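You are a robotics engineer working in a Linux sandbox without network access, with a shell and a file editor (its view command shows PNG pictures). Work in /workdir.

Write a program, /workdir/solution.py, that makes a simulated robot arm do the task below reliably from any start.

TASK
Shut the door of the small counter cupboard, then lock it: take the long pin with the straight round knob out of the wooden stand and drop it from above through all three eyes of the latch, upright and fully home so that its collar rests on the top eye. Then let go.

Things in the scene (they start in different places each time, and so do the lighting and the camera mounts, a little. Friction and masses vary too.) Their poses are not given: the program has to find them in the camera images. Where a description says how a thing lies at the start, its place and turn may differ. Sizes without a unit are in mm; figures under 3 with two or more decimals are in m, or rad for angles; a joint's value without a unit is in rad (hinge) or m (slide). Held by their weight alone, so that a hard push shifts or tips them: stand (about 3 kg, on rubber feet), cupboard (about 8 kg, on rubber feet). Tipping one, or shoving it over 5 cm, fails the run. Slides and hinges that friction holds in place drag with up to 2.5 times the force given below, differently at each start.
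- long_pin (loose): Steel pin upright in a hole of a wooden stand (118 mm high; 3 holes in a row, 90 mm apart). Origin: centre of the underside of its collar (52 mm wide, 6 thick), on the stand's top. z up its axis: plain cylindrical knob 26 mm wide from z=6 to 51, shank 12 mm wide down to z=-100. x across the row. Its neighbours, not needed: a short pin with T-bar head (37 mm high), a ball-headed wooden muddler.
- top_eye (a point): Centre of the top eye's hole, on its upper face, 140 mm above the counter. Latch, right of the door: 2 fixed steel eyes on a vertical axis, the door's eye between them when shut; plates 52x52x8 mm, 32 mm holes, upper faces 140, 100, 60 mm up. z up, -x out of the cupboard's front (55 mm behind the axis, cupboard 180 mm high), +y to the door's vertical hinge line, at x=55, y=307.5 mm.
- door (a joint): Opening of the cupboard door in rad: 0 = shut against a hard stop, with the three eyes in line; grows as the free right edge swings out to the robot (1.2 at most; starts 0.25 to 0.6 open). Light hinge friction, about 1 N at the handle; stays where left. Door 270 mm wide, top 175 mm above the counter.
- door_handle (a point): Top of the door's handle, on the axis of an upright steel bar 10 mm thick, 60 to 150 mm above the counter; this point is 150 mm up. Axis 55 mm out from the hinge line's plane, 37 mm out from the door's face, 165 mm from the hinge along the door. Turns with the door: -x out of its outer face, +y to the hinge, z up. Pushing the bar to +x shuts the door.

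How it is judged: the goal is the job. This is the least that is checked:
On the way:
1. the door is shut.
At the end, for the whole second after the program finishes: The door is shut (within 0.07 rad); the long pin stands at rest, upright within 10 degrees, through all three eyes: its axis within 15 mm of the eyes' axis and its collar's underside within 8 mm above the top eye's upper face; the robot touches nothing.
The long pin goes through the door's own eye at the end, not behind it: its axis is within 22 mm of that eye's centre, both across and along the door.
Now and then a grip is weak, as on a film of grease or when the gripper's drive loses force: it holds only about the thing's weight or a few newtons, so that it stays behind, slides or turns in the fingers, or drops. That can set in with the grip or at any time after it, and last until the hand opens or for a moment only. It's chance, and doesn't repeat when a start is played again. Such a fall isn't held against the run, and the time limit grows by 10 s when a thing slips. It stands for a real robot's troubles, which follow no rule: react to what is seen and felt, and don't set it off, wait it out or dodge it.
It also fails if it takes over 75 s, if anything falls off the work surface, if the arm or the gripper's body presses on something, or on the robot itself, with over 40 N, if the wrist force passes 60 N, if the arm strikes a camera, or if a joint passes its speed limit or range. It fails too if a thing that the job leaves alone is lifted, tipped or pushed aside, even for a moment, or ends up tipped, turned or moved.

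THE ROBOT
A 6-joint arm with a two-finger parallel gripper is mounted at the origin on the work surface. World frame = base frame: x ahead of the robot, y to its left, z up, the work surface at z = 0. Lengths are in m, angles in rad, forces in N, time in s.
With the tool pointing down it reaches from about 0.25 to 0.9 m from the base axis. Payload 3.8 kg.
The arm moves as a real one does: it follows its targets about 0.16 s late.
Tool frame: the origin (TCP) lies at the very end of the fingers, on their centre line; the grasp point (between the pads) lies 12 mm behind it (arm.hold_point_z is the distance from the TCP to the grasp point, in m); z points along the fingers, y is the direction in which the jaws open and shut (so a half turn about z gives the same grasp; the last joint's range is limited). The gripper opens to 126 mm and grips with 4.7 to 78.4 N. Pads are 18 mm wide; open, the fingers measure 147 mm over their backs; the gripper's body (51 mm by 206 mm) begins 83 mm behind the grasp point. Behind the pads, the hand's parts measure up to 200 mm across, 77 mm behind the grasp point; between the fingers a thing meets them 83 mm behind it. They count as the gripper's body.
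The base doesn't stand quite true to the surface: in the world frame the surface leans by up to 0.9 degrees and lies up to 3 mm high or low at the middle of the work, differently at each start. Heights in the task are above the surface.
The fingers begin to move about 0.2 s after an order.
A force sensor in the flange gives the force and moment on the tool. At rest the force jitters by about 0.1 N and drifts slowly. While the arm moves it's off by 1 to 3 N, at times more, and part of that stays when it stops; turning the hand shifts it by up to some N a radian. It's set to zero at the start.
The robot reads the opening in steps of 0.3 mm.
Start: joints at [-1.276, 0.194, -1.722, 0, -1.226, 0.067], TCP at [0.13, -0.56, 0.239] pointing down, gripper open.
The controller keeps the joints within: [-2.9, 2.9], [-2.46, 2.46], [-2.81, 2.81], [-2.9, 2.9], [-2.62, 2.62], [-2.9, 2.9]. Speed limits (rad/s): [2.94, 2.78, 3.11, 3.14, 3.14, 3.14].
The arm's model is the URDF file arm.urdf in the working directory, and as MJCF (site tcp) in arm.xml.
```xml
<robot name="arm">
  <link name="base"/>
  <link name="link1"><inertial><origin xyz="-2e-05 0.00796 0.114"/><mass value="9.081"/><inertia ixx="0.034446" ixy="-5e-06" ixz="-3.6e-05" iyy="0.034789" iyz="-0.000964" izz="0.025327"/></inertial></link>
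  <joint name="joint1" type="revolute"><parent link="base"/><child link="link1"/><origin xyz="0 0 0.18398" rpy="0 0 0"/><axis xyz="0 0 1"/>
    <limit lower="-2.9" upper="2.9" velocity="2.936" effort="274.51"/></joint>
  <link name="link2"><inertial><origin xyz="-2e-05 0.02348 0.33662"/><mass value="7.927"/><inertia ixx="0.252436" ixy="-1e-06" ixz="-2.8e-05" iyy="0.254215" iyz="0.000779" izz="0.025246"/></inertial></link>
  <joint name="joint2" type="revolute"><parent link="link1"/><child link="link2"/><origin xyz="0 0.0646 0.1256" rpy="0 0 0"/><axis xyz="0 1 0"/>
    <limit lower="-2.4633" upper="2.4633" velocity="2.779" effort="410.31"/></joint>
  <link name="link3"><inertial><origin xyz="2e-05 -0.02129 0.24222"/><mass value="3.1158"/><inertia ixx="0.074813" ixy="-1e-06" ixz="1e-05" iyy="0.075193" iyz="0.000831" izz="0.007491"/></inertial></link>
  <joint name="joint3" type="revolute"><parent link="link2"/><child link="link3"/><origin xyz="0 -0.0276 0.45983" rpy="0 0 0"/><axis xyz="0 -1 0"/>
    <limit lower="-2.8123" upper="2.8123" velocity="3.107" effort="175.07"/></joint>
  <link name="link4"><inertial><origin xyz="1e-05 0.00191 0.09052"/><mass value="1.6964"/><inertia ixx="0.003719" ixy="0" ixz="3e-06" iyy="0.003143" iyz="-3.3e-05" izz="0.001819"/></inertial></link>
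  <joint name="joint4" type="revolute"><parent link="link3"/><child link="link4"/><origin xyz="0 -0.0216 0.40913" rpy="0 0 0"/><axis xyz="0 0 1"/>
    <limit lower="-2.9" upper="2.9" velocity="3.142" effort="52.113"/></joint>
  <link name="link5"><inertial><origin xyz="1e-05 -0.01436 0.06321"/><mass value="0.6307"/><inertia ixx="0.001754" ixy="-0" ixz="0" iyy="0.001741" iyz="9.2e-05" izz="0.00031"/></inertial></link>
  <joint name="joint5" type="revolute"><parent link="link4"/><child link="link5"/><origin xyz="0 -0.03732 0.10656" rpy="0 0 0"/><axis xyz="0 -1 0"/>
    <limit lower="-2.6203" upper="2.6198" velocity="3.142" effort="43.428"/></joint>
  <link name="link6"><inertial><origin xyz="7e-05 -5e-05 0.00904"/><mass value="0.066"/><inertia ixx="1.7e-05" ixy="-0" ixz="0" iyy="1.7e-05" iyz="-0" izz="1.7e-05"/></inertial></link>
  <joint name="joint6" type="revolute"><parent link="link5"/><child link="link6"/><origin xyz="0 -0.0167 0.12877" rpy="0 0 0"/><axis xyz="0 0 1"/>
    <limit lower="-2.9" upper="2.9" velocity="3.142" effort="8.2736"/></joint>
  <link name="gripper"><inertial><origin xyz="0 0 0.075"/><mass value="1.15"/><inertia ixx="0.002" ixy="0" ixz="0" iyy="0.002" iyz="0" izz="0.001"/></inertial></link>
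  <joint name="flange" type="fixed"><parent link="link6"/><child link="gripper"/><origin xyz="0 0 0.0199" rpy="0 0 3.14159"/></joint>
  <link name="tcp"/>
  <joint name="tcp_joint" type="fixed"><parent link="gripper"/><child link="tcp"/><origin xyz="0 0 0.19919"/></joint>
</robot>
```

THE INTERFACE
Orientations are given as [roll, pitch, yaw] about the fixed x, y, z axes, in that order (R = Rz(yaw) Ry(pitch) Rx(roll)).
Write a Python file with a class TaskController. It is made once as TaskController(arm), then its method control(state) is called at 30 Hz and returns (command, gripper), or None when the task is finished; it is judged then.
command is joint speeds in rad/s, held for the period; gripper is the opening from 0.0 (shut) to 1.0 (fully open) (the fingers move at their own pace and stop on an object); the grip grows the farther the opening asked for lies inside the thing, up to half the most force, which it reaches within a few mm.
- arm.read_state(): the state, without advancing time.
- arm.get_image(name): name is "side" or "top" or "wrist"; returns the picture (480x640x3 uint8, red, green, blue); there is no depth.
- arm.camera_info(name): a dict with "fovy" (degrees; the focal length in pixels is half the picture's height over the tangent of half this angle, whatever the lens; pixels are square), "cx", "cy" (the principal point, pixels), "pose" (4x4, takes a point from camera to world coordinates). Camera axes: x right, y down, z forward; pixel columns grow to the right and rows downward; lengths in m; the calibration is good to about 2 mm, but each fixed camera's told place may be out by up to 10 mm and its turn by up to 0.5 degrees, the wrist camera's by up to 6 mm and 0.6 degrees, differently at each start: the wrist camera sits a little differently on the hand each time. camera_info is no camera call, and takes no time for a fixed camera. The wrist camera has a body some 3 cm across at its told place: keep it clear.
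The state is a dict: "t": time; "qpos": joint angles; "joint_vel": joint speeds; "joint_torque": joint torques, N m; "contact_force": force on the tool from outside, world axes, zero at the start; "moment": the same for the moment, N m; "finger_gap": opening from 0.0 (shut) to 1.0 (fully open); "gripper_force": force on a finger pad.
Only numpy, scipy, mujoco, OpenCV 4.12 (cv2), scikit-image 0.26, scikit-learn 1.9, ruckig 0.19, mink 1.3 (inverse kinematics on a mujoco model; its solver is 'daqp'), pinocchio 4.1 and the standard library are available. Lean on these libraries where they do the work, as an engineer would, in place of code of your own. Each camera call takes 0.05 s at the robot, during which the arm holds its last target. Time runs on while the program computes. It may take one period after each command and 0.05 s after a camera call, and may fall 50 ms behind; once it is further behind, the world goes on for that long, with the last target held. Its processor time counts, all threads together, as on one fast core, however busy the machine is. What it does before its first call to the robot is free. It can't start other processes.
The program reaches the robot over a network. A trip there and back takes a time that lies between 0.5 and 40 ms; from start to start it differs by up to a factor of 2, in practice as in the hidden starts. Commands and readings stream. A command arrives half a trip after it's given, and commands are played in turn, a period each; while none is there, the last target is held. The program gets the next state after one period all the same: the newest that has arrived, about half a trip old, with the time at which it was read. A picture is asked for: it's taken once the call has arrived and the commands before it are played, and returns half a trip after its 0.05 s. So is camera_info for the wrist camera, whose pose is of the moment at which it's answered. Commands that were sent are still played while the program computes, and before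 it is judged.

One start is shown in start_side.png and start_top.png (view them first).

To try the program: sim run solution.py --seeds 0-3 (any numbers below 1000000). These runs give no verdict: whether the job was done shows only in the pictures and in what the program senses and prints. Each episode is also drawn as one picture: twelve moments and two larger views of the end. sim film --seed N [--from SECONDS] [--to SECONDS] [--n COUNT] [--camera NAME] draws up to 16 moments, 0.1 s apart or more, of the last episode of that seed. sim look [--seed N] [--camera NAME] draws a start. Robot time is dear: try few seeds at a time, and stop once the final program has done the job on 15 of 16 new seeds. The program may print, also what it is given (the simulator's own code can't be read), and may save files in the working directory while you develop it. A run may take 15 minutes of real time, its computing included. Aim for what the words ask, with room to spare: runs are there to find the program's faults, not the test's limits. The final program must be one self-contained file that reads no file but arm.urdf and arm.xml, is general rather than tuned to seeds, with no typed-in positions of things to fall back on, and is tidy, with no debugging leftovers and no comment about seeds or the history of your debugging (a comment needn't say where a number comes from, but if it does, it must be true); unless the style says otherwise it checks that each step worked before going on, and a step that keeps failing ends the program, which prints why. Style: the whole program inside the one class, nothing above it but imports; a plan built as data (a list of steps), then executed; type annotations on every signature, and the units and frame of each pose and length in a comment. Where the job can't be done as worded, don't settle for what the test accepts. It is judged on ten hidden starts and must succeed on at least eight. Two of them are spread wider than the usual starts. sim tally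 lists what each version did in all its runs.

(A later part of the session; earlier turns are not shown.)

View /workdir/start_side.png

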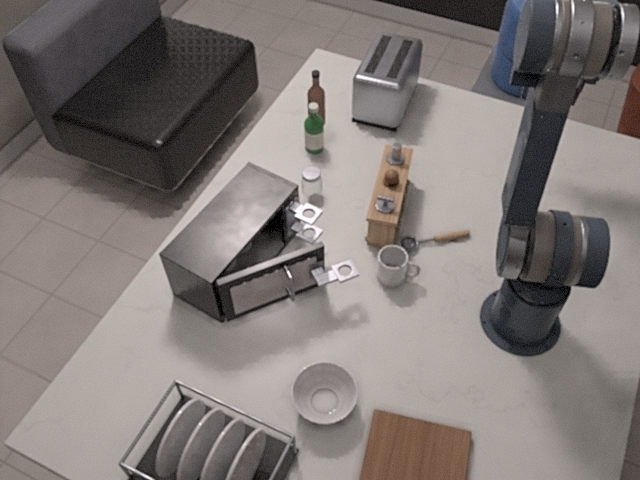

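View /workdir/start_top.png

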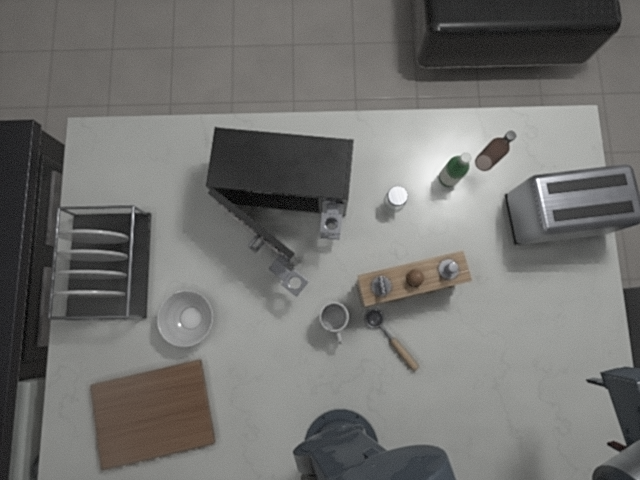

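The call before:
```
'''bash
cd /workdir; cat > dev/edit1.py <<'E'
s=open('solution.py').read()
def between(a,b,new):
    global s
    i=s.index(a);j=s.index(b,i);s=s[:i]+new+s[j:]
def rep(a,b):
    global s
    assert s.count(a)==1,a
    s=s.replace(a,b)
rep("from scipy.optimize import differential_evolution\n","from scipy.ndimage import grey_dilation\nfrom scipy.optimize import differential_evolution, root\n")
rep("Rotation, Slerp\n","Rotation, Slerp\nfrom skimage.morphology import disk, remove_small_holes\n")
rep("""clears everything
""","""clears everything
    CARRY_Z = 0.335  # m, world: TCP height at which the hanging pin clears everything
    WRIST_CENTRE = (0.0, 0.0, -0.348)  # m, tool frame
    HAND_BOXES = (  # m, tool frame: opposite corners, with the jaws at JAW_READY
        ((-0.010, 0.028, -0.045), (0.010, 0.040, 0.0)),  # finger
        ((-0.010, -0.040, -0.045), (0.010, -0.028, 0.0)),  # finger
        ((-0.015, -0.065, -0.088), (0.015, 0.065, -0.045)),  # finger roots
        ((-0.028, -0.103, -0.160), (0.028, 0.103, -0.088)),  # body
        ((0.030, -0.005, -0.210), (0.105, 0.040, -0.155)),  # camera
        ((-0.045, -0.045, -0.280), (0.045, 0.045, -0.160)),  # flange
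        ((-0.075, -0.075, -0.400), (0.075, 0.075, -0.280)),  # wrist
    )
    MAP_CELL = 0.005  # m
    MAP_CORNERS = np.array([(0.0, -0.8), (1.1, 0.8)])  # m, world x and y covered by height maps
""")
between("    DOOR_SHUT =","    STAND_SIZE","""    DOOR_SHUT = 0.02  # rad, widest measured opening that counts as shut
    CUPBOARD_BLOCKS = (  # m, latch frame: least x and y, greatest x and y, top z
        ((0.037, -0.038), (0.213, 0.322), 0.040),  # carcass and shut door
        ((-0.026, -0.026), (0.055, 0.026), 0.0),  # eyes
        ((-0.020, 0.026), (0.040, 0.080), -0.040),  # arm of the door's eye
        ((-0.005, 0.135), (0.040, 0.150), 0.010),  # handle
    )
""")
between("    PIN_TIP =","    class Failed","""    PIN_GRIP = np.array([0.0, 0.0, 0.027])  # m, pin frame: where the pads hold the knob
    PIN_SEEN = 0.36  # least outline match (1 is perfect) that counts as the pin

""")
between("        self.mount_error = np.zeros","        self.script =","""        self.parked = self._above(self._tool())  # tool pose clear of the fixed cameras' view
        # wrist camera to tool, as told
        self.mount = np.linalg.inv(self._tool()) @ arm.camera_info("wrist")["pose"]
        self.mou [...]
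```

```text
seed 2: ran (74.95 s, 12.09 s of it while the program computed)
  peaks (forces smoothed over 0.04 s; joint_speed as a share of its limit): {'wrist_N': 9.59, 'joint_speed': 0.7}
  printed:
    [0.0] survey
    [0.0] measure stand
        pin [ 383.2 -453.2  112.5] [0.042 0.004 0.999] d [-1.9  0.5  0. ] [0.03 0.03] m 0.27 gap 126.0 F 0.0
        pin [ 443.  -386.5  112.5] [-0.041 -0.005  0.999] d [1. 0. 0.] [-0.028 -0.03 ] m 0.46 gap 126.0 F 0.0
        pin [ 500.4 -316.4  112.5] [0.014 0.027 1.   ] d [0.  0.7 0. ] [-0.006  0.03 ] m 0.25 gap 126.0 F 0.0
    [6.1] measure latch
        door 0.458
    [10.3] shut door
        contact [27.863 83.004 15.905]
        door 0.001
    [18.1] grip pin
        chose z [ 0.041  0.005 -0.999] x [-0.173 -0.985 -0.012] cost 0.06 min 0.06 q [-0.67   0.307 -1.817  0.035 -0.989  1.057]
    [22.8] lift pin
        pin [ 443.5 -386.9  175.1] [-0.038  0.013  0.999] d [-1.   0.3  2.9] [ 0.019 -0.   ] m 0.21 gap 25.3 F 38.7
        pin [ 444.7 -384.9  171.3] [-0.083 -0.245  0.966] d [ 1.  -0.4 11. ] [-0.243  0.   ] m 0.25 gap 25.3 F 38.7
    [25.0] carry pin
        chose z [ 0.002  0.002 -1.   ] x [ 0.993 -0.114  0.001] cost 0.11 min 0.07 q [-0.006  0.018 -2.096  0.002 -1.026  0.107]
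    26.2 s: 'carry pin' failed: the pin has left the fingers
    [26.2] find pin
        pin [459.4 -40.9 137.4] [0.071 0.007 0.997] d [10.1  0.8 -8.8] [0.069 0.015] m 0.26 gap 126.0 F 0.0
        door 0.003
        pin [ 314.  -117.3   26. ] [ 0.993 -0.117  0.   ] d [ 0.  -2.4 -0.6] [-0.     0.049] m 0.22 gap 126.0 F 0.0
        pin [492.9  34.9  26. ] [0.022 1.    0.   ] d [ 0.  -2.9 -0.1] [ 0.    -0.014] m 0.26 gap 126.0 F 0.0
        pin [ 382.8 -107.1   26. ] [-0.926 -0.378  0.   ] d [ 0.  -8.2 -0.3] [0.    0.082] m 0.23 gap 126.0 F 0.0
        pin [ 296.3 -160.7   26. ] [-0.989  0.148  0.   ] d [ 0.  -4.5 -0.6] [-0.    -0.012] m 0.3 gap 126.0 F 0.0
        pin [ 295.9 -164.7   26. ] [-0.989  0.145  0.   ] d [  0.  -10.3   0.8] [-0.     0.012] m 0.29 gap 126.0 F 0.0
        pin [ 298.8 -150.8   26. ] [-0.978  0.209  0.   ] d [ 0.  -3.8  2.1] [0.    0.015] m 0.31 gap 126.0 F 0.0
    35.4 s: 'find pin' failed: the wrist would come too close to the base
    [35.4] find pin
        pin [444.5 -41.1 160.1] [-0.083  0.054  0.995] d [-4.6 -1.  14. ] [-0.089  0.044] m 0.28 gap 126.0 F 0.0
        door 0.003
        pin [ 301.7 -142.8   26. ] [-0.968  0.25   0.   ] d [0.  3.3 2.8] [-0.    -0.089] m 0.32 gap 126.0 F 0.0
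        pin [ 301.8 -142.6   26. ] [-0.968  0.253  0.   ] d [ 0.  -2.6 -1.6] [-0.    -0.148] m 0.32 gap 126.0 F 0.0
        pin [509.  113.5  26. ] [-0.119 -0.993  0.   ] d [0.  9.1 0.7] [ 0.    -0.041] m 0.28 gap 126.0 F 0.0
        pin [ 301.6 -142.6   26. ] [-0.967  0.254  0.   ] d [0.  3.3 2.8] [ 0.    -0.047] m 0.32 gap 126.0 F 0.0
        pin [ 295.8 -160.5   26. ] [-0.988  0.152  0.   ] d [ 0.  -4.5  0. ] [-0.     0.036] m 0.3 gap 126.0 F 0.0
        pin [ 301.5 -142.8   26. ] [-0.968  0.252  0.   ] d [ 0.  -2.4 -1.2] [-0.    -0.084] m 0.32 gap 126.0 F 0.0
    44.9 s: 'find pin' failed: the wrist would come too close to the base
    [44.9] find pin
        pin [444.9 -41.2 159.6] [-0.093  0.058  0.994] d [-4.2 -1.2 13.5] [-0.099  0.047] m 0.27 gap 126.0 F 0.0
        door 0.003
        pin [ 386.  -116.5   26. ] [-0.964 -0.266  0.   ] d [ 0.   1.7 -0.5] [ 0.    -0.045] m 0.24 gap 126.0 F 0.0
        pin [493.   41.1  26. ] [ 0.108 -0.994  0.   ] d [ 0.   8.  -0.9] [0.    0.074] m 0.23 gap 126.0 F 0.0
        pin [ 298.3 -155.3   26. ] [-0.973  0.233  0.   ] d [ 0.   4.6 -4.2] [-0.    -0.057] m 0.31 gap 126.0 F 0.0
        pin [523.9 106.5  26. ] [0.136 0.991 0.   ] d [0.  1.3 1.3] [-0.    -0.029] m 0.28 gap 126.0 F 0.0
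        pin [ 302. -143.   26.] [-0.968  0.25   0.   ] d [ 0.  -1.4  3.3] [ 0.    -0.073] m 0.32 gap 126.0 F 0.0
        pin [ 301.9 -142.7   26. ] [-0.968  0.252  0.   ] d [-0.  -1.6  3.5] [-0.    -0.035] m 0.32 gap 126.0 F 0.0
    54.2 s: 'find pin' failed: the wrist would come too close to the base
    [54.2] find pin
        pin [459.3 -41.1 136.8] [0.066 0.009 0.998] d [10.1  0.6 -9.4] [0.065 0.016] m 0.26 gap 126.0 F 0.0
        door 0.003
        pin [478.5  59.2  26. ] [-0.221  0.975  0.   ] d [ 0.   1.6 -0.5] [-0.     0.026] m 0.21 gap 126.0 F 0.0
        pin [ 521.4 -266.4   26. ] [0.683 0.73  0.   ] d [ 0. -9.  1.] [0.    0.143] m 0.23 gap 126.0 F 0.0
        pin [434.5 -39.9  26. ] [ 0.986 -0.164  0.   ] d [ 0.  -0.  -0.5] [0.    0.039] m 0.23 gap 126.0 F 0.0
        pin [507.4 105.3  26. ] [-0.132  0.991  0.   ] d [ 0.  -2.4  0.1] [0.    0.047] m 0.24 gap 126.0 F 0.0
        pin [508.8 113.4  26. ] [-0.122 -0.993  0.   ] d [0.  8.9 0.9] [-0.    -0.044] m 0.27 gap 126.0 F 0.0
        pin [ 564.6 -230.8   26. ] [-0.773 -0.635  0.   ] d [ 0.   7.3 -0.6] [0.    0.097] m 0.27 gap 126.0 F 0.0
        pin [489.   97.7  29.1] [-0.13  -0.99   0.049] d [ -3.1 -17.8  18. ] [-0.049 -0.008] m 0.19 gap 126.0 F 0.0
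        pin [479.6  99.4  39.2] [-0.098 -0.994  0.055] d [ 16.8 -23.4  14.9] [-0.055  0.024] m 0.2 gap 126.0 F 0.0
        pin [478.3 102.5  61.4] [-0.112 -0.926  0.36 ] d [  3.6 -25.   12.6] [0.326 0.002] m 0.14 gap 126.0 F 0.0
        pin [501.9  98.2  98.5] [-0.096 -0.989 -0.109] d [-12.5   2.8  10.8] [0.109 0.025] m 0.2 gap 126.0 F 0.0
        pin [484.1 119.6  88.5] [-0.208 -0.857  0.472] d [ -7.2 -17.5  -4.7] [ 0.203 -0.102] m 0.14 gap 126.0 F 0.0
        pin [486.2  98.6 114.1] [-0.16  -0.982 -0.1  ] d [ 1.9 -8.8  9.7] [ 0.1  -0.04] m 0.22 gap 126.0 F 0.0
        pin [483.2  96.5 141.4] [-0.155 -0.878  0.453] d [-11.5 -11.7  25.7] [ 0.227 -0.047] m 0.22 gap 126.0 F 0.0
        pin [479.2 103.4 142.7] [-0.199 -0.979 -0.042] d [  3.3 -12.5   3.2] [ 0.042 -0.078] m 0.2 gap 126.0 F 0.0
        pin [483.3  96.4 141.3] [-0.156 -0.878  0.454] d [ 9.8 -7.6  4.4] [ 0.226 -0.048] m 0.21 gap 126.0 F 0.0
        pin [509.   98.7 171. ] [-0.13  -0.989 -0.074] d [ 5.  21.6  1.8] [ 0.074 -0.009] m 0.23 gap 126.0 F 0.0
        pin [491.2 101.6 166.9] [-0.188 -0.896  0.402] d [ 7.7  3.5 -5.1] [ 0.28  -0.077] m 0.17 gap 126.0 F 0.0
        pin [502.6  96.2 210.2] [-0.116 -0.989 -0.088] d [-4.2 19.4  2.4] [0.088 0.005] m 0.2 gap 126.0 F 0.0
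        pin [507.3  81.7 213. ] [-0.136 -0.69   0.711] d [ 5.1 25.9 16.9] [-0.091 -0.051] m 0.14 gap 126.0 F 0.0
    67.6 s: 'find pin' failed: the pin is nowhere to be seen
    Giving up: 'find pin' failed 4 times.
    key 74188 mount [-2.162 -4.684 -1.198] final pin in latch [-10.283  -3.763 999.94    6.024 -28.722 184.778]
seed 3: stopped at 75.00 s: out of time (75.0 s, 11.98 s of it while the program computed)
  peaks (forces smoothed over 0.04 s; joint_speed as a share of its limit): {'wrist_N': 9.39, 'joint_speed': 0.7}
  printed:
    [0.0] survey
    [0.0] measure stand
        pin [ 614.3 -268.6  112.3] [-0.024  0.025  0.999] d [-2.3 -1.8  0. ] [-0.019  0.028] m 0.45 gap 126.0 F 0.0
        pin [ 602.  -171.5  112.3] [-0.008  0.008  1.   ] d [0.5 5.9 0. ] [-0.007  0.009] m 0.24 gap 126.0 F 0.0
        pin [588.1 -88.1 112.3] [-0.025  0.003  1.   ] d [-0.4  0.5  0. ] [-0.024  0.007] m 0.23 gap 126.0 F 0.0
    [6.5] measure latch
        door 0.28
    [10.6] shut door
        contact [27.723 82.753 15.777]
        door 0.003
    [17.8] grip pin
        chose z [ 0.024 -0.025 -0.999] x [ 0.627 -0.778  0.034] cost 0.05 min 0.05 q [-0.346  0.461 -1.609 -0.018 -1.041  0.556]
    [22.3] lift pin
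        pin [ 610.7 -267.1  168.1] [-0.011  0.011  1.   ] d [ 3.5  1.7 -4.1] [-0.02 -0.  ] m 0.24 gap 25.3 F 39.2
        pin [ 610.4 -266.2  165.4] [-0.016  0.016  1.   ] d [4.5 1.4 5.3] [-0.012  0.   ] m 0.25 gap 25.3 F 39.2
    [24.4] carry pin
        chose z [ 0.002 -0.    -1.   ] x [ 0.975 -0.223  0.002] cost 0.02 min 0.02 q [ 0.145  0.115 -1.997 -0.    -1.028  0.37 ]
    25.6 s: 'carry pin' failed: the pin has left the fingers
    [25.6] find pin
        pin [504.2  34.  130.8] [ 0.079 -0.02   0.997] d [  9.2   0.4 -13.8] [ 0.078 -0.023] m 0.32 gap 126.0 F 0.0
        door 0.007
        pin [690.2  -5.3  26. ] [0.035 0.999 0.   ] d [ 0.  -0.2 -0.3] [0.    0.035] m 0.23 gap 126.0 F 0.0
        pin [690.5  -5.3  26. ] [0.035 0.999 0.   ] d [ 0.  -0.5 -0.2] [0.    0.017] m 0.23 gap 126.0 F 0.0
        pin [ 413.  -303.5   26. ] [0.579 0.815 0.   ] d [0.  2.4 0.4] [ 0.    -0.128] m 0.31 gap 126.0 F 0.0
        pin [ 369.6 -337.5   26. ] [0.997 0.074 0.   ] d [ 0.  -7.4 -1.5] [-0.    -0.063] m 0.28 gap 126.0 F 0.0
        pin [ 413.  -303.4   26. ] [0.579 0.815 0.   ] d [0.  2.5 0.3] [ 0.    -0.073] m 0.31 gap 126.0 F 0.0
        pin [ 413.  -303.5   26. ] [0.578 0.816 0.   ] d [ 0.  -0.5 -4. ] [0.    0.013] m 0.31 gap 126.0 F 0.0
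        pin [ 412.7 -295.4   19.5] [0.513 0.828 0.227] d [6.5 4.9 6.3] [-0.227  0.061] m 0.46 gap 126.0 F 0.0
    [38.1] grip pin
        chose z [ 0.145 -0.24  -0.96 ] x [ 0.599  0.793 -0.108] cost 4.02 min 4.02 q [-0.391  0.235 -2.292 -0.424 -0.418 -0.958]
    [43.0] lift pin
        pin [ 416.2 -297.3   77.7] [0.512 0.827 0.23 ] d [-3.1  2.2 -0.1] [ 0.003 -0.   ] m 0.16 gap 25.3 F 39.2
        pin [ 415.1 -299.2   72.8] [0.511 0.827 0.235] d [-7.2  1.2  8.5] [ 0.008 -0.   ] m 0.2 gap 25.3 F 39.2
    [45.6] carry pin
    45.6 s: 'carry pin' failed: there is no room for the hand
    [45.6] find pin
        pin [490.3  58.1  26. ] [-0.043  0.999  0.   ] d [ 0.  -0.4 -1.9] [0.    0.079] m 0.2 gap 126.0 F 0.0
        pin [512.2  50.2  26. ] [ 0.114 -0.993  0.   ] d [-0.  -8.9 14.1] [0.    0.034] m 0.23 gap 126.0 F 0.0
        pin [472.4  29.1  26. ] [1.    0.025 0.   ] d [-0.  -0.4 -2.7] [ 0.    -0.164] m 0.25 gap 126.0 F 0.0
        pin [  -1.6 -243.3   26. ] [ 0.598 -0.802  0.   ] d [ 0.  -4.1 -5.4] [ 0.   -0.03] m 0.29 gap 126.0 F 0.0
        pin [476.5  48.2  26. ] [-0.995 -0.098  0.   ] d [ 0.   1.9 -1.4] [0.    0.067] m 0.2 gap 126.0 F 0.0
        pin [473.3  27.7  26. ] [0.996 0.091 0.   ] d [-0.   2.9 -1.3] [ 0.   -0.04] m 0.25 gap 126.0 F 0.0
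    51.3 s: 'find pin' failed: the wrist would come too close to the base
    [51.3] find pin
        pin [534.4  60.2  26. ] [-0.179  0.984  0.   ] d [ 0.  -9.4 -0.8] [0.    0.079] m 0.21 gap 126.0 F 0.0
        pin [  11.9 -236.4   26. ] [ 0.644 -0.765  0.   ] d [  0.  -10.3  -0.2] [-0.     0.012] m 0.22 gap 126.0 F 0.0
        pin [473.5  28.   26. ] [0.995 0.104 0.   ] d [-0.   3.  -1.4] [-0.     0.081] m 0.24 gap 126.0 F 0.0
        pin [ 136.2 -751.2   26. ] [0.999 0.043 0.   ] d [ 0.   4.5 -2.9] [ 0.    -0.162] m 0.26 gap 126.0 F 0.0
        pin [  -2.3 -246.6   26. ] [ 0.602 -0.798  0.   ] d [ 0.  -2.8 -0.2] [ 0.    -0.026] m 0.27 gap 126.0 F 0.0
        pin [  -2.3 -246.5   26. ] [ 0.601 -0.799  0.   ] d [ 0.  -2.7 -0.3] [ 0.    -0.032] m 0.27 gap 126.0 F 0.0
    57.2 s: 'find pin' failed: the wrist would come too close to the base
    [57.2] find pin
        pin [ 468.3 -174.1   26. ] [-0.843 -0.539  0.   ] d [ 0.   5.2 -0.5] [ 0.    -0.018] m 0.17 gap 126.0 F 0.0
        pin [473.5  27.5  26. ] [0.994 0.11  0.   ] d [ 0.   7.5 -1.3] [0.    0.075] m 0.24 gap 126.0 F 0.0
        pin [521.5  59.3  26. ] [-0.043  0.999  0.   ] d [ 0.  -1.5 -0.8] [ 0.    -0.038] m 0.2 gap 126.0 F 0.0
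        pin [716.   -4.6  26. ] [-0.031 -1.     0.   ] d [ 0.  -4.  -0.5] [-0.    -0.047] m 0.3 gap 126.0 F 0.0
        pin [ 149.2 -722.1   26. ] [ 0.969 -0.248  0.   ] d [ 0.  -7.1  1. ] [-0.     0.006] m 0.25 gap 126.0 F 0.0
        pin [712.2 -10.6  26. ] [0.048 0.999 0.   ] d [ 0.   2.7 -0.8] [0.    0.041] m 0.28 gap 126.0 F 0.0
        pin [725.7  -4.8  41.1] [ 0.041 -0.999  0.023] d [-15.1   9.7  -0.1] [-0.023  0.072] m 0.17 gap 126.0 F 0.0
        pin [725.7  -4.5  41.3] [ 0.043 -0.999  0.032] d [14.7 19.  -0.1] [-0.032  0.074] m 0.17 gap 126.0 F 0.0
        pin [723.1 -11.2  66.5] [ 0.002 -0.941  0.339] d [-3.8 16.7 11.9] [0.346 0.031] m 0.11 gap 126.0 F 0.0
        pin [719.7  -3.6  76.8] [ 0.042 -0.999  0.031] d [ 9.2 22.4 -0.6] [-0.031  0.073] m 0.17 gap 126.0 F 0.0
        pin [676.8  21.6  92.5] [-0.031 -0.926  0.376] d [-20.6 -21.3 -14.5] [ 0.309 -0.002] m 0.12 gap 126.0 F 0.0
        pin [688.9  -2.2 118. ] [ 0.078 -0.996  0.042] d [-2.   0.9 -0.7] [-0.042  0.109] m 0.16 gap 126.0 F 0.0
        pin [710.7  -6.5 119.5] [-0.112 -0.773  0.624] d [-0.8 22.9  4.5] [ 0.023 -0.088] m 0.11 gap 126.0 F 0.0
        pin [690.1  -1.5 131.3] [ 0.048 -0.998  0.04 ] d [14.7 11.4 -1.2] [-0.04   0.079] m 0.16 gap 126.0 F 0.0
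        pin [702.9  -1.3 174.8] [-0.032 -0.929  0.369] d [-23.1  24.2  17.2] [ 0.316 -0.003] m 0.14 gap 126.0 F 0.0
        pin [644.4  -1.3 174.7] [ 0.055 -0.998  0.038] d [  1.3 -25.    0.3] [-0.038  0.086] m 0.15 gap 126.0 F 0.0
        pin [696.1  -1.  170.2] [-0.122 -0.94   0.317] d [ 3.4 26.7 -5. ] [ 0.365 -0.092] m 0.11 gap 126.0 F 0.0
        pin [633.5  -0.7 201. ] [ 0.049 -0.998  0.036] d [  5.  -26.5   0.3] [-0.036  0.08 ] m 0.15 gap 126.0 F 0.0
        pin [656.6  10.6 207.8] [ 0.    -0.922  0.387] d [-8.9 -3.7 -7.8] [0.298 0.029] m 0.12 gap 126.0 F 0.0
    66.8 s: 'find pin' failed: the pin is nowhere to be seen
    [66.8] find pin
    key 39828 mount [ 0.813 -1.968  6.943] final pin in latch [ 541.853  808.99   227.885  -92.406 -326.447  198.586]
seed 4: stopped at 75.00 s: out of time (75.0 s, 17.83 s of it while the program computed)
  peaks (forces smoothed over 0.04 s; joint_speed as a share of its limit): {'wrist_N': 10.44, 'joint_speed': 0.7}
  printed:
    [0.0] survey
    [0.0] measure stand
        pin [ 476.7 -208.9  123.3] [-0.01   0.028  1.   ] d [-0.6  2.1  0. ] [0.01  0.028] m 0.29 gap 126.0 F 0.0
        pin [ 419.1 -138.1  123.3] [-0.007  0.004  1.   ] d [1.2 3.4 0. ] [-0.003  0.008] m 0.54 gap 126.0 F 0.0
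        pin [364.8 -70.7 123.3] [0.002 0.019 1.   ] d [ 3.3 -0.1  0. ] [0.014 0.013] m 0.24 gap 126.0 F 0.0
    [6.6] measure latch
        door 0.467
    [10.9] shut door
        contact [28.748 82.876 15.788]
        door -0.008
    [18.7] grip pin
        chose z [ 0.007 -0.004 -1.   ] x [ 0.941 -0.338  0.008] cost 0.05 min 0.05 q [-0.228  0.012 -2.14  -0.003 -0.982  0.118]
    [23.0] lift pin
        pin [ 418.4 -138.1  179.9] [-0.015  0.007  1.   ] d [ 0.4  0.1 -3.2] [0.009 0.   ] m 0.25 gap 25.3 F 39.2
        pin [ 417.  -136.9  169.2] [-0.07   0.027  0.997] d [ 2.3 -0.5 -1.9] [0.067 0.   ] m 0.26 gap 25.3 F 39.2
    [25.2] carry pin
        chose z [ 0.002 -0.    -1.   ] x [ 0.995 -0.105  0.002] cost 0.0 min 0.0 q [ 0.149  0.131 -1.973 -0.001 -1.037  0.254]
    26.1 s: 'carry pin' failed: the pin has left the fingers
    [26.1] find pin
        pin [497.4  37.3 151.2] [-0.059 -0.023  0.998] d [-6.7  0.1  3.6] [-0.056 -0.029] m 0.27 gap 126.0 F 0.0
        door 0.0
        pin [ 550.  -166.1   26. ] [-0.676 -0.737  0.   ] d [0.  0.7 0.9] [ 0.    -0.046] m 0.24 gap 126.0 F 0.0
        pin [ 538.2 -156.1   26. ] [0.678 0.735 0.   ] d [ 0.  -6.4 -2.7] [-0.    -0.053] m 0.25 gap 126.0 F 0.0
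        pin [ 550.3 -166.3   26. ] [-0.676 -0.737  0.   ] d [-0.   1.1  0.8] [-0.    -0.037] m 0.24 gap 126.0 F 0.0
        pin [ 556.3 -133.4   26. ] [-0.194  0.981  0.   ] d [ 0.  -0.8 -3.6] [0.    0.044] m 0.32 gap 126.0 F 0.0
        pin [ 556.2 -133.3   26. ] [-0.195  0.981  0.   ] d [ 0.  -0.7 -3.4] [0.    0.039] m 0.32 gap 126.0 F 0.0
        pin [ 556.4 -133.    26. ] [-0.181  0.984  0.   ] d [ 0.  -0.8 -3.2] [-0.     0.003] m 0.32 gap 126.0 F 0.0
        pin [ 562.  -131.9   28.1] [-0.266  0.942  0.205] d [-2.1 -5.9  0.2] [-0.205  0.078] m 0.35 gap 126.0 F 0.0
        pin [ 562.2 -133.1   34.9] [-0.259  0.947  0.189] d [ 21.1 -10.4  -5.6] [-0.189  0.069] m 0.32 gap 126.0 F 0.0
        pin [ 564.5 -133.6   42.6] [-0.196  0.928  0.318] d [  6.1 -12.6 -13.6] [0.367 0.011] m 0.27 gap 126.0 F 0.0
        pin [ 567.9 -134.3   74.7] [-0.236  0.969 -0.068] d [ 11.3 -20.3 -12.5] [0.068 0.043] m 0.26 gap 126.0 F 0.0
        pin [ 558.8 -129.9   67.8] [-0.205  0.868  0.452] d [  9.8 -12.2 -16.5] [0.228 0.032] m 0.17 gap 126.0 F 0.0
        pin [ 567.3 -136.6   97.8] [-0.252  0.961  0.112] d [ 18.2 -23.8 -19.2] [-0.112  0.06 ] m 0.19 gap 126.0 F 0.0
        pin [ 545.6 -125.8  106.1] [-0.251  0.696  0.673] d [ 4.8 -4.7 -9.6] [-0.043  0.11 ] m 0.17 gap 126.0 F 0.0
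        pin [ 548.2 -123.4  127.8] [-0.267  0.882  0.389] d [ 18.2 -12.2  -7.1] [-0.389  0.09 ] m 0.13 gap 126.0 F 0.0
        pin [ 547.3 -124.   120.2] [-0.261  0.652  0.712] d [ 14.9 -11.2 -22.4] [-0.1    0.129] m 0.15 gap 126.0 F 0.0
        pin [540.  -98.  161.3] [-0.315  0.947  0.064] d [ 14.7 -13.6  14.9] [-0.064  0.124] m 0.11 gap 126.0 F 0.0
        pin [ 549.3 -122.3  164.3] [-0.203  0.736  0.646] d [  2.  -18.  -15.8] [-0.003  0.055] m 0.15 gap 126.0 F 0.0
        pin [528.6 -84.3 181.8] [-0.255  0.887  0.385] d [24.2 -9.6 26. ] [-0.385  0.077] m 0.13 gap 126.0 F 0.0
        pin [527.  -89.7 213.1] [-0.277  0.732  0.622] d [ 8.  -7.  20.6] [0.021 0.129] m 0.16 gap 126.0 F 0.0
    38.9 s: 'find pin' failed: the pin is nowhere to be seen
    [38.9] find pin
        pin [499.8  37.8 150.3] [-0.098 -0.037  0.994] d [-4.4  0.9  2.7] [-0.094 -0.047] m 0.29 gap 126.0 F 0.0
        door 0.001
        pin [ 555.6 -134.7   26. ] [-0.193  0.981  0.   ] d [0.  4.1 1.5] [ 0.    -0.091] m 0.31 gap 126.0 F 0.0
        pin [ 558. -129.   26.] [-0.146  0.989  0.   ] d [ 0.  10.8  8. ] [ 0.   -0.03] m 0.29 gap 126.0 F 0.0
        pin [ 555.7 -134.5   26. ] [-0.192  0.981  0.   ] d [ 0.  -0.8  0.3] [ 0.    -0.062] m 0.31 gap 126.0 F 0.0
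        pin [ 555.7 -134.7   26. ] [-0.195  0.981  0.   ] d [0.  4.2 1. ] [0.    0.042] m 0.31 gap 126.0 F 0.0
        pin [ 556.  -134.6   26. ] [-0.193  0.981  0.   ] d [-0.  -1.   0.3] [-0.     0.047] m 0.31 gap 126.0 F 0.0
        pin [ 555.7 -134.6   26. ] [-0.19   0.982  0.   ] d [ 0.   0.2 -4.7] [-0.    -0.015] m 0.31 gap 126.0 F 0.0
        pin [ 561.9 -131.8   27.1] [-0.271  0.94   0.207] d [-1.1 -6.7  1.6] [-0.207  0.084] m 0.35 gap 126.0 F 0.0
        pin [ 565.4 -132.    34.3] [-0.217  0.953  0.211] d [ 21.7 -14.6  -3.8] [-0.211  0.029] m 0.3 gap 126.0 F 0.0
        pin [ 564.9 -134.1   43.7] [-0.2    0.932  0.304] d [  5.7 -13.7 -12.3] [0.381 0.016] m 0.26 gap 126.0 F 0.0
        pin [ 566.  -135.    73.4] [-0.264  0.963 -0.057] d [ 12.6 -19.2 -11.5] [0.057 0.072] m 0.26 gap 126.0 F 0.0
        pin [ 555.  -128.4   87.4] [-0.257  0.886  0.386] d [-2.9 -9.6 -1.4] [0.297 0.081] m 0.16 gap 126.0 F 0.0
        pin [ 565.7 -134.3  101.3] [-0.267  0.963 -0.039] d [ 14.7 -23.5 -15.3] [0.039 0.076] m 0.19 gap 126.0 F 0.0
        pin [ 560.4 -115.2  126.4] [-0.183  0.662  0.727] d [ -5.1 -22.   10.1] [-0.115  0.052] m 0.14 gap 126.0 F 0.0
        pin [ 551.1 -132.7  148.9] [-0.216  0.896  0.389] d [ -2.9 -14.  -15.6] [-0.389  0.039] m 0.14 gap 126.0 F 0.0
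        pin [ 551.5 -132.3  148.9] [-0.18   0.76   0.624] d [-12.1 -14.5  -9.8] [0.025 0.03 ] m 0.15 gap 126.0 F 0.0
        pin [ 530.2 -103.9  187.8] [-0.269  0.959  0.085] d [-11.8  -3.6  12.2] [-0.085  0.078] m 0.1 gap 126.0 F 0.0
        pin [ 549.5 -123.4  166.1] [-0.173  0.758  0.629] d [  0.7 -18.8 -14.6] [0.02  0.024] m 0.15 gap 126.0 F 0.0
        pin [538.5 -86.6 202.8] [-0.256  0.885  0.389] d [  3.2 -19.6  22.9] [-0.389  0.08 ] m 0.12 gap 126.0 F 0.0
        pin [526.9 -91.1 213.8] [-0.282  0.726  0.627] d [ 7.4 -7.4 20.9] [0.014 0.136] m 0.16 gap 126.0 F 0.0
    58.4 s: 'find pin' failed: the pin is nowhere to be seen
    [58.4] find pin
        pin [497.5  37.7 151.7] [-0.072 -0.004  0.997] d [-6.7  0.5  4.1] [-0.071 -0.011] m 0.3 gap 126.0 F 0.0
        door 0.001
        pin [661.  -15.7  26. ] [-0.121 -0.993  0.   ] d [-0.   1.1  0.7] [ 0.    -0.053] m 0.23 gap 126.0 F 0.0
        pin [ 555.6 -134.5   26. ] [-0.199  0.98   0.   ] d [ 0.  -0.6  0.4] [0.    0.095] m 0.32 gap 126.0 F 0.0
        pin [585.5 339.8  26. ] [-0.801  0.599  0.   ] d [  0.  -10.2  -5.4] [-0.     0.011] m 0.31 gap 126.0 F 0.0
        pin [ 554.6 -134.6   26. ] [-0.207  0.978  0.   ] d [ 0.  -8.  -7.1] [ 0.    -0.076] m 0.31 gap 126.0 F 0.0
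        pin [ 555.7 -134.3   26. ] [-0.195  0.981  0.   ] d [0.  4.1 1.4] [0.    0.041] m 0.32 gap 126.0 F 0.0
        pin [ 555.5 -134.1   26. ] [-0.201  0.98   0.   ] d [ 0.  -0.7  0.7] [ 0.    -0.022] m 0.32 gap 126.0 F 0.0
    key 8405 mount [ 0.165  1.313 -5.065] final pin in latch [ -4.546   2.073 999.988  -7.744 -23.913 183.23 ]
seed 5: stopped at 36.11 s: the program stopped with an error, or used up its computing time (36.11 s, 2.02 s of it while the program computed)
  peaks (forces smoothed over 0.04 s; joint_speed as a share of its limit): {'wrist_N': 7.08, 'joint_speed': 0.7}
  printed:
    Traceback (most recent call last):
      File "/workdir/dev/traced.py", line 938, in control
        r=super().control(st)
      File "/workdir/dev/traced.py", line 911, in control
        r=super().control(st)
      File "/workdir/dev/traced.py", line 125, in control
        target = next(self.script, None)
      File "/workdir/dev/traced.py", line 159, in _execute
        yield from step.action()
      File "/workdir/dev/traced.py", line 907, in act
        yield from st.action()
      File "/workdir/dev/traced.py", line 325, in _aim_pin
        yield from self._line(self._presenting(0.112), 0.15)
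                              ^^^^^^^^^^^^^^^^
    AttributeError: 'TaskController' object has no attribute '_presenting'
    [0.0] survey
    [0.0] measure stand
        pin [ 544.  -363.6  113.7] [-0.011  0.002  1.   ] d [3.3 0.6 0. ] [-0.011 -0.   ] m 0.5 gap 126.0 F 0.0
        pin [ 561.3 -273.3  113.7] [0.022 0.008 1.   ] d [2.5 2.5 0. ] [0.02  0.012] m 0.25 gap 126.0 F 0.0
        pin [ 574.7 -187.2  113.7] [-0.026  0.01   1.   ] d [-1.3 -0.4  0. ] [-0.028  0.005] m 0.27 gap 126.0 F 0.0
    [6.3] measure latch
        door 0.267
    [10.4] shut door
        contact [27.859 82.765 15.732]
        door 0.0
    [17.4] grip pin
        chose z [ 0.011 -0.002 -1.   ] x [0.661 0.751 0.006] cost 0.05 min 0.05 q [-0.532  0.443 -1.628  0.005 -1.059 -1.384]
    [22.1] lift pin
        pin [ 543.1 -365.3  168.6] [-0.007  0.006  1.   ] d [ 2.  0. -5.] [-0.007  0.   ] m 0.27 gap 25.3 F 39.1
        pin [ 541.1 -366.8  167.7] [0.181 0.219 0.959] d [ 4.5 -0.5  6.1] [-0.29 -0.  ] m 0.29 gap 25.3 F 39.1
    [24.2] carry pin
        chose z [ 0.001 -0.001 -1.   ] x [0.98  0.201 0.001] cost 0.02 min 0.02 q [ 0.028  0.106 -1.999 -0.001 -1.036 -0.174]
    [25.4] aim pin
    25.9 s: 'aim pin' failed: the pin has left the fingers
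    [25.9] find pin
        pin [492.9 -20.7 131. ] [ 0.019 -0.002  1.   ] d [ -1.2   4.6 -17.5] [ 0.019 -0.001] m 0.43 gap 126.0 F 0.0
        door 0.003
    [29.5] grip pin
        chose z [-0.019  0.002 -1.   ] x [ 0.998 -0.059 -0.019] cost 0.74 min 0.74 q [ 0.034  0.131 -1.993  0.003 -1.037  0.092]
    [33.2] lift pin
        pin [493.4 -20.4 194. ] [ 0.006 -0.002  1.   ] d [-0.7 -0.6  3.1] [0.013 0.   ] m 0.24 gap 25.3 F 39.2
        pin [485.8 -18.6 172.7] [ 0.281 -0.018  0.959] d [ 6.6 -1.9 -6.3] [-0.263  0.   ] m 0.25 gap 25.3 F 39.2
    [35.4] carry pin
        chose z [ 0.002 -0.    -1.   ] x [ 0.998 -0.059  0.002] cost 0.0 min 0.0 q [ 0.027  0.107 -1.997 -0.    -1.036  0.086]
    [35.6] aim pin
        pin [495.3 -24.6 324.2] [-0.009  0.     1.   ] d [-1.2 -0.6  4.1] [ 0.007 -0.   ] m 0.27 gap 25.3 F 38.5
        pin [487.2 -24.1 294.4] [ 0.266 -0.016  0.964] d [  6.9  -0.6 -13.6] [-0.268 -0.   ] m 0.26 gap 25.3 F 38.5
seed 2 drawn, picture: /workdir/pics/film_11_2.png
seed 3 drawn, picture: /workdir/pics/film_11_3.png
seed 4 drawn, picture: /workdir/pics/film_11_4.png
seed 5 drawn, picture: /workdir/pics/film_11_5.png
4 run
```

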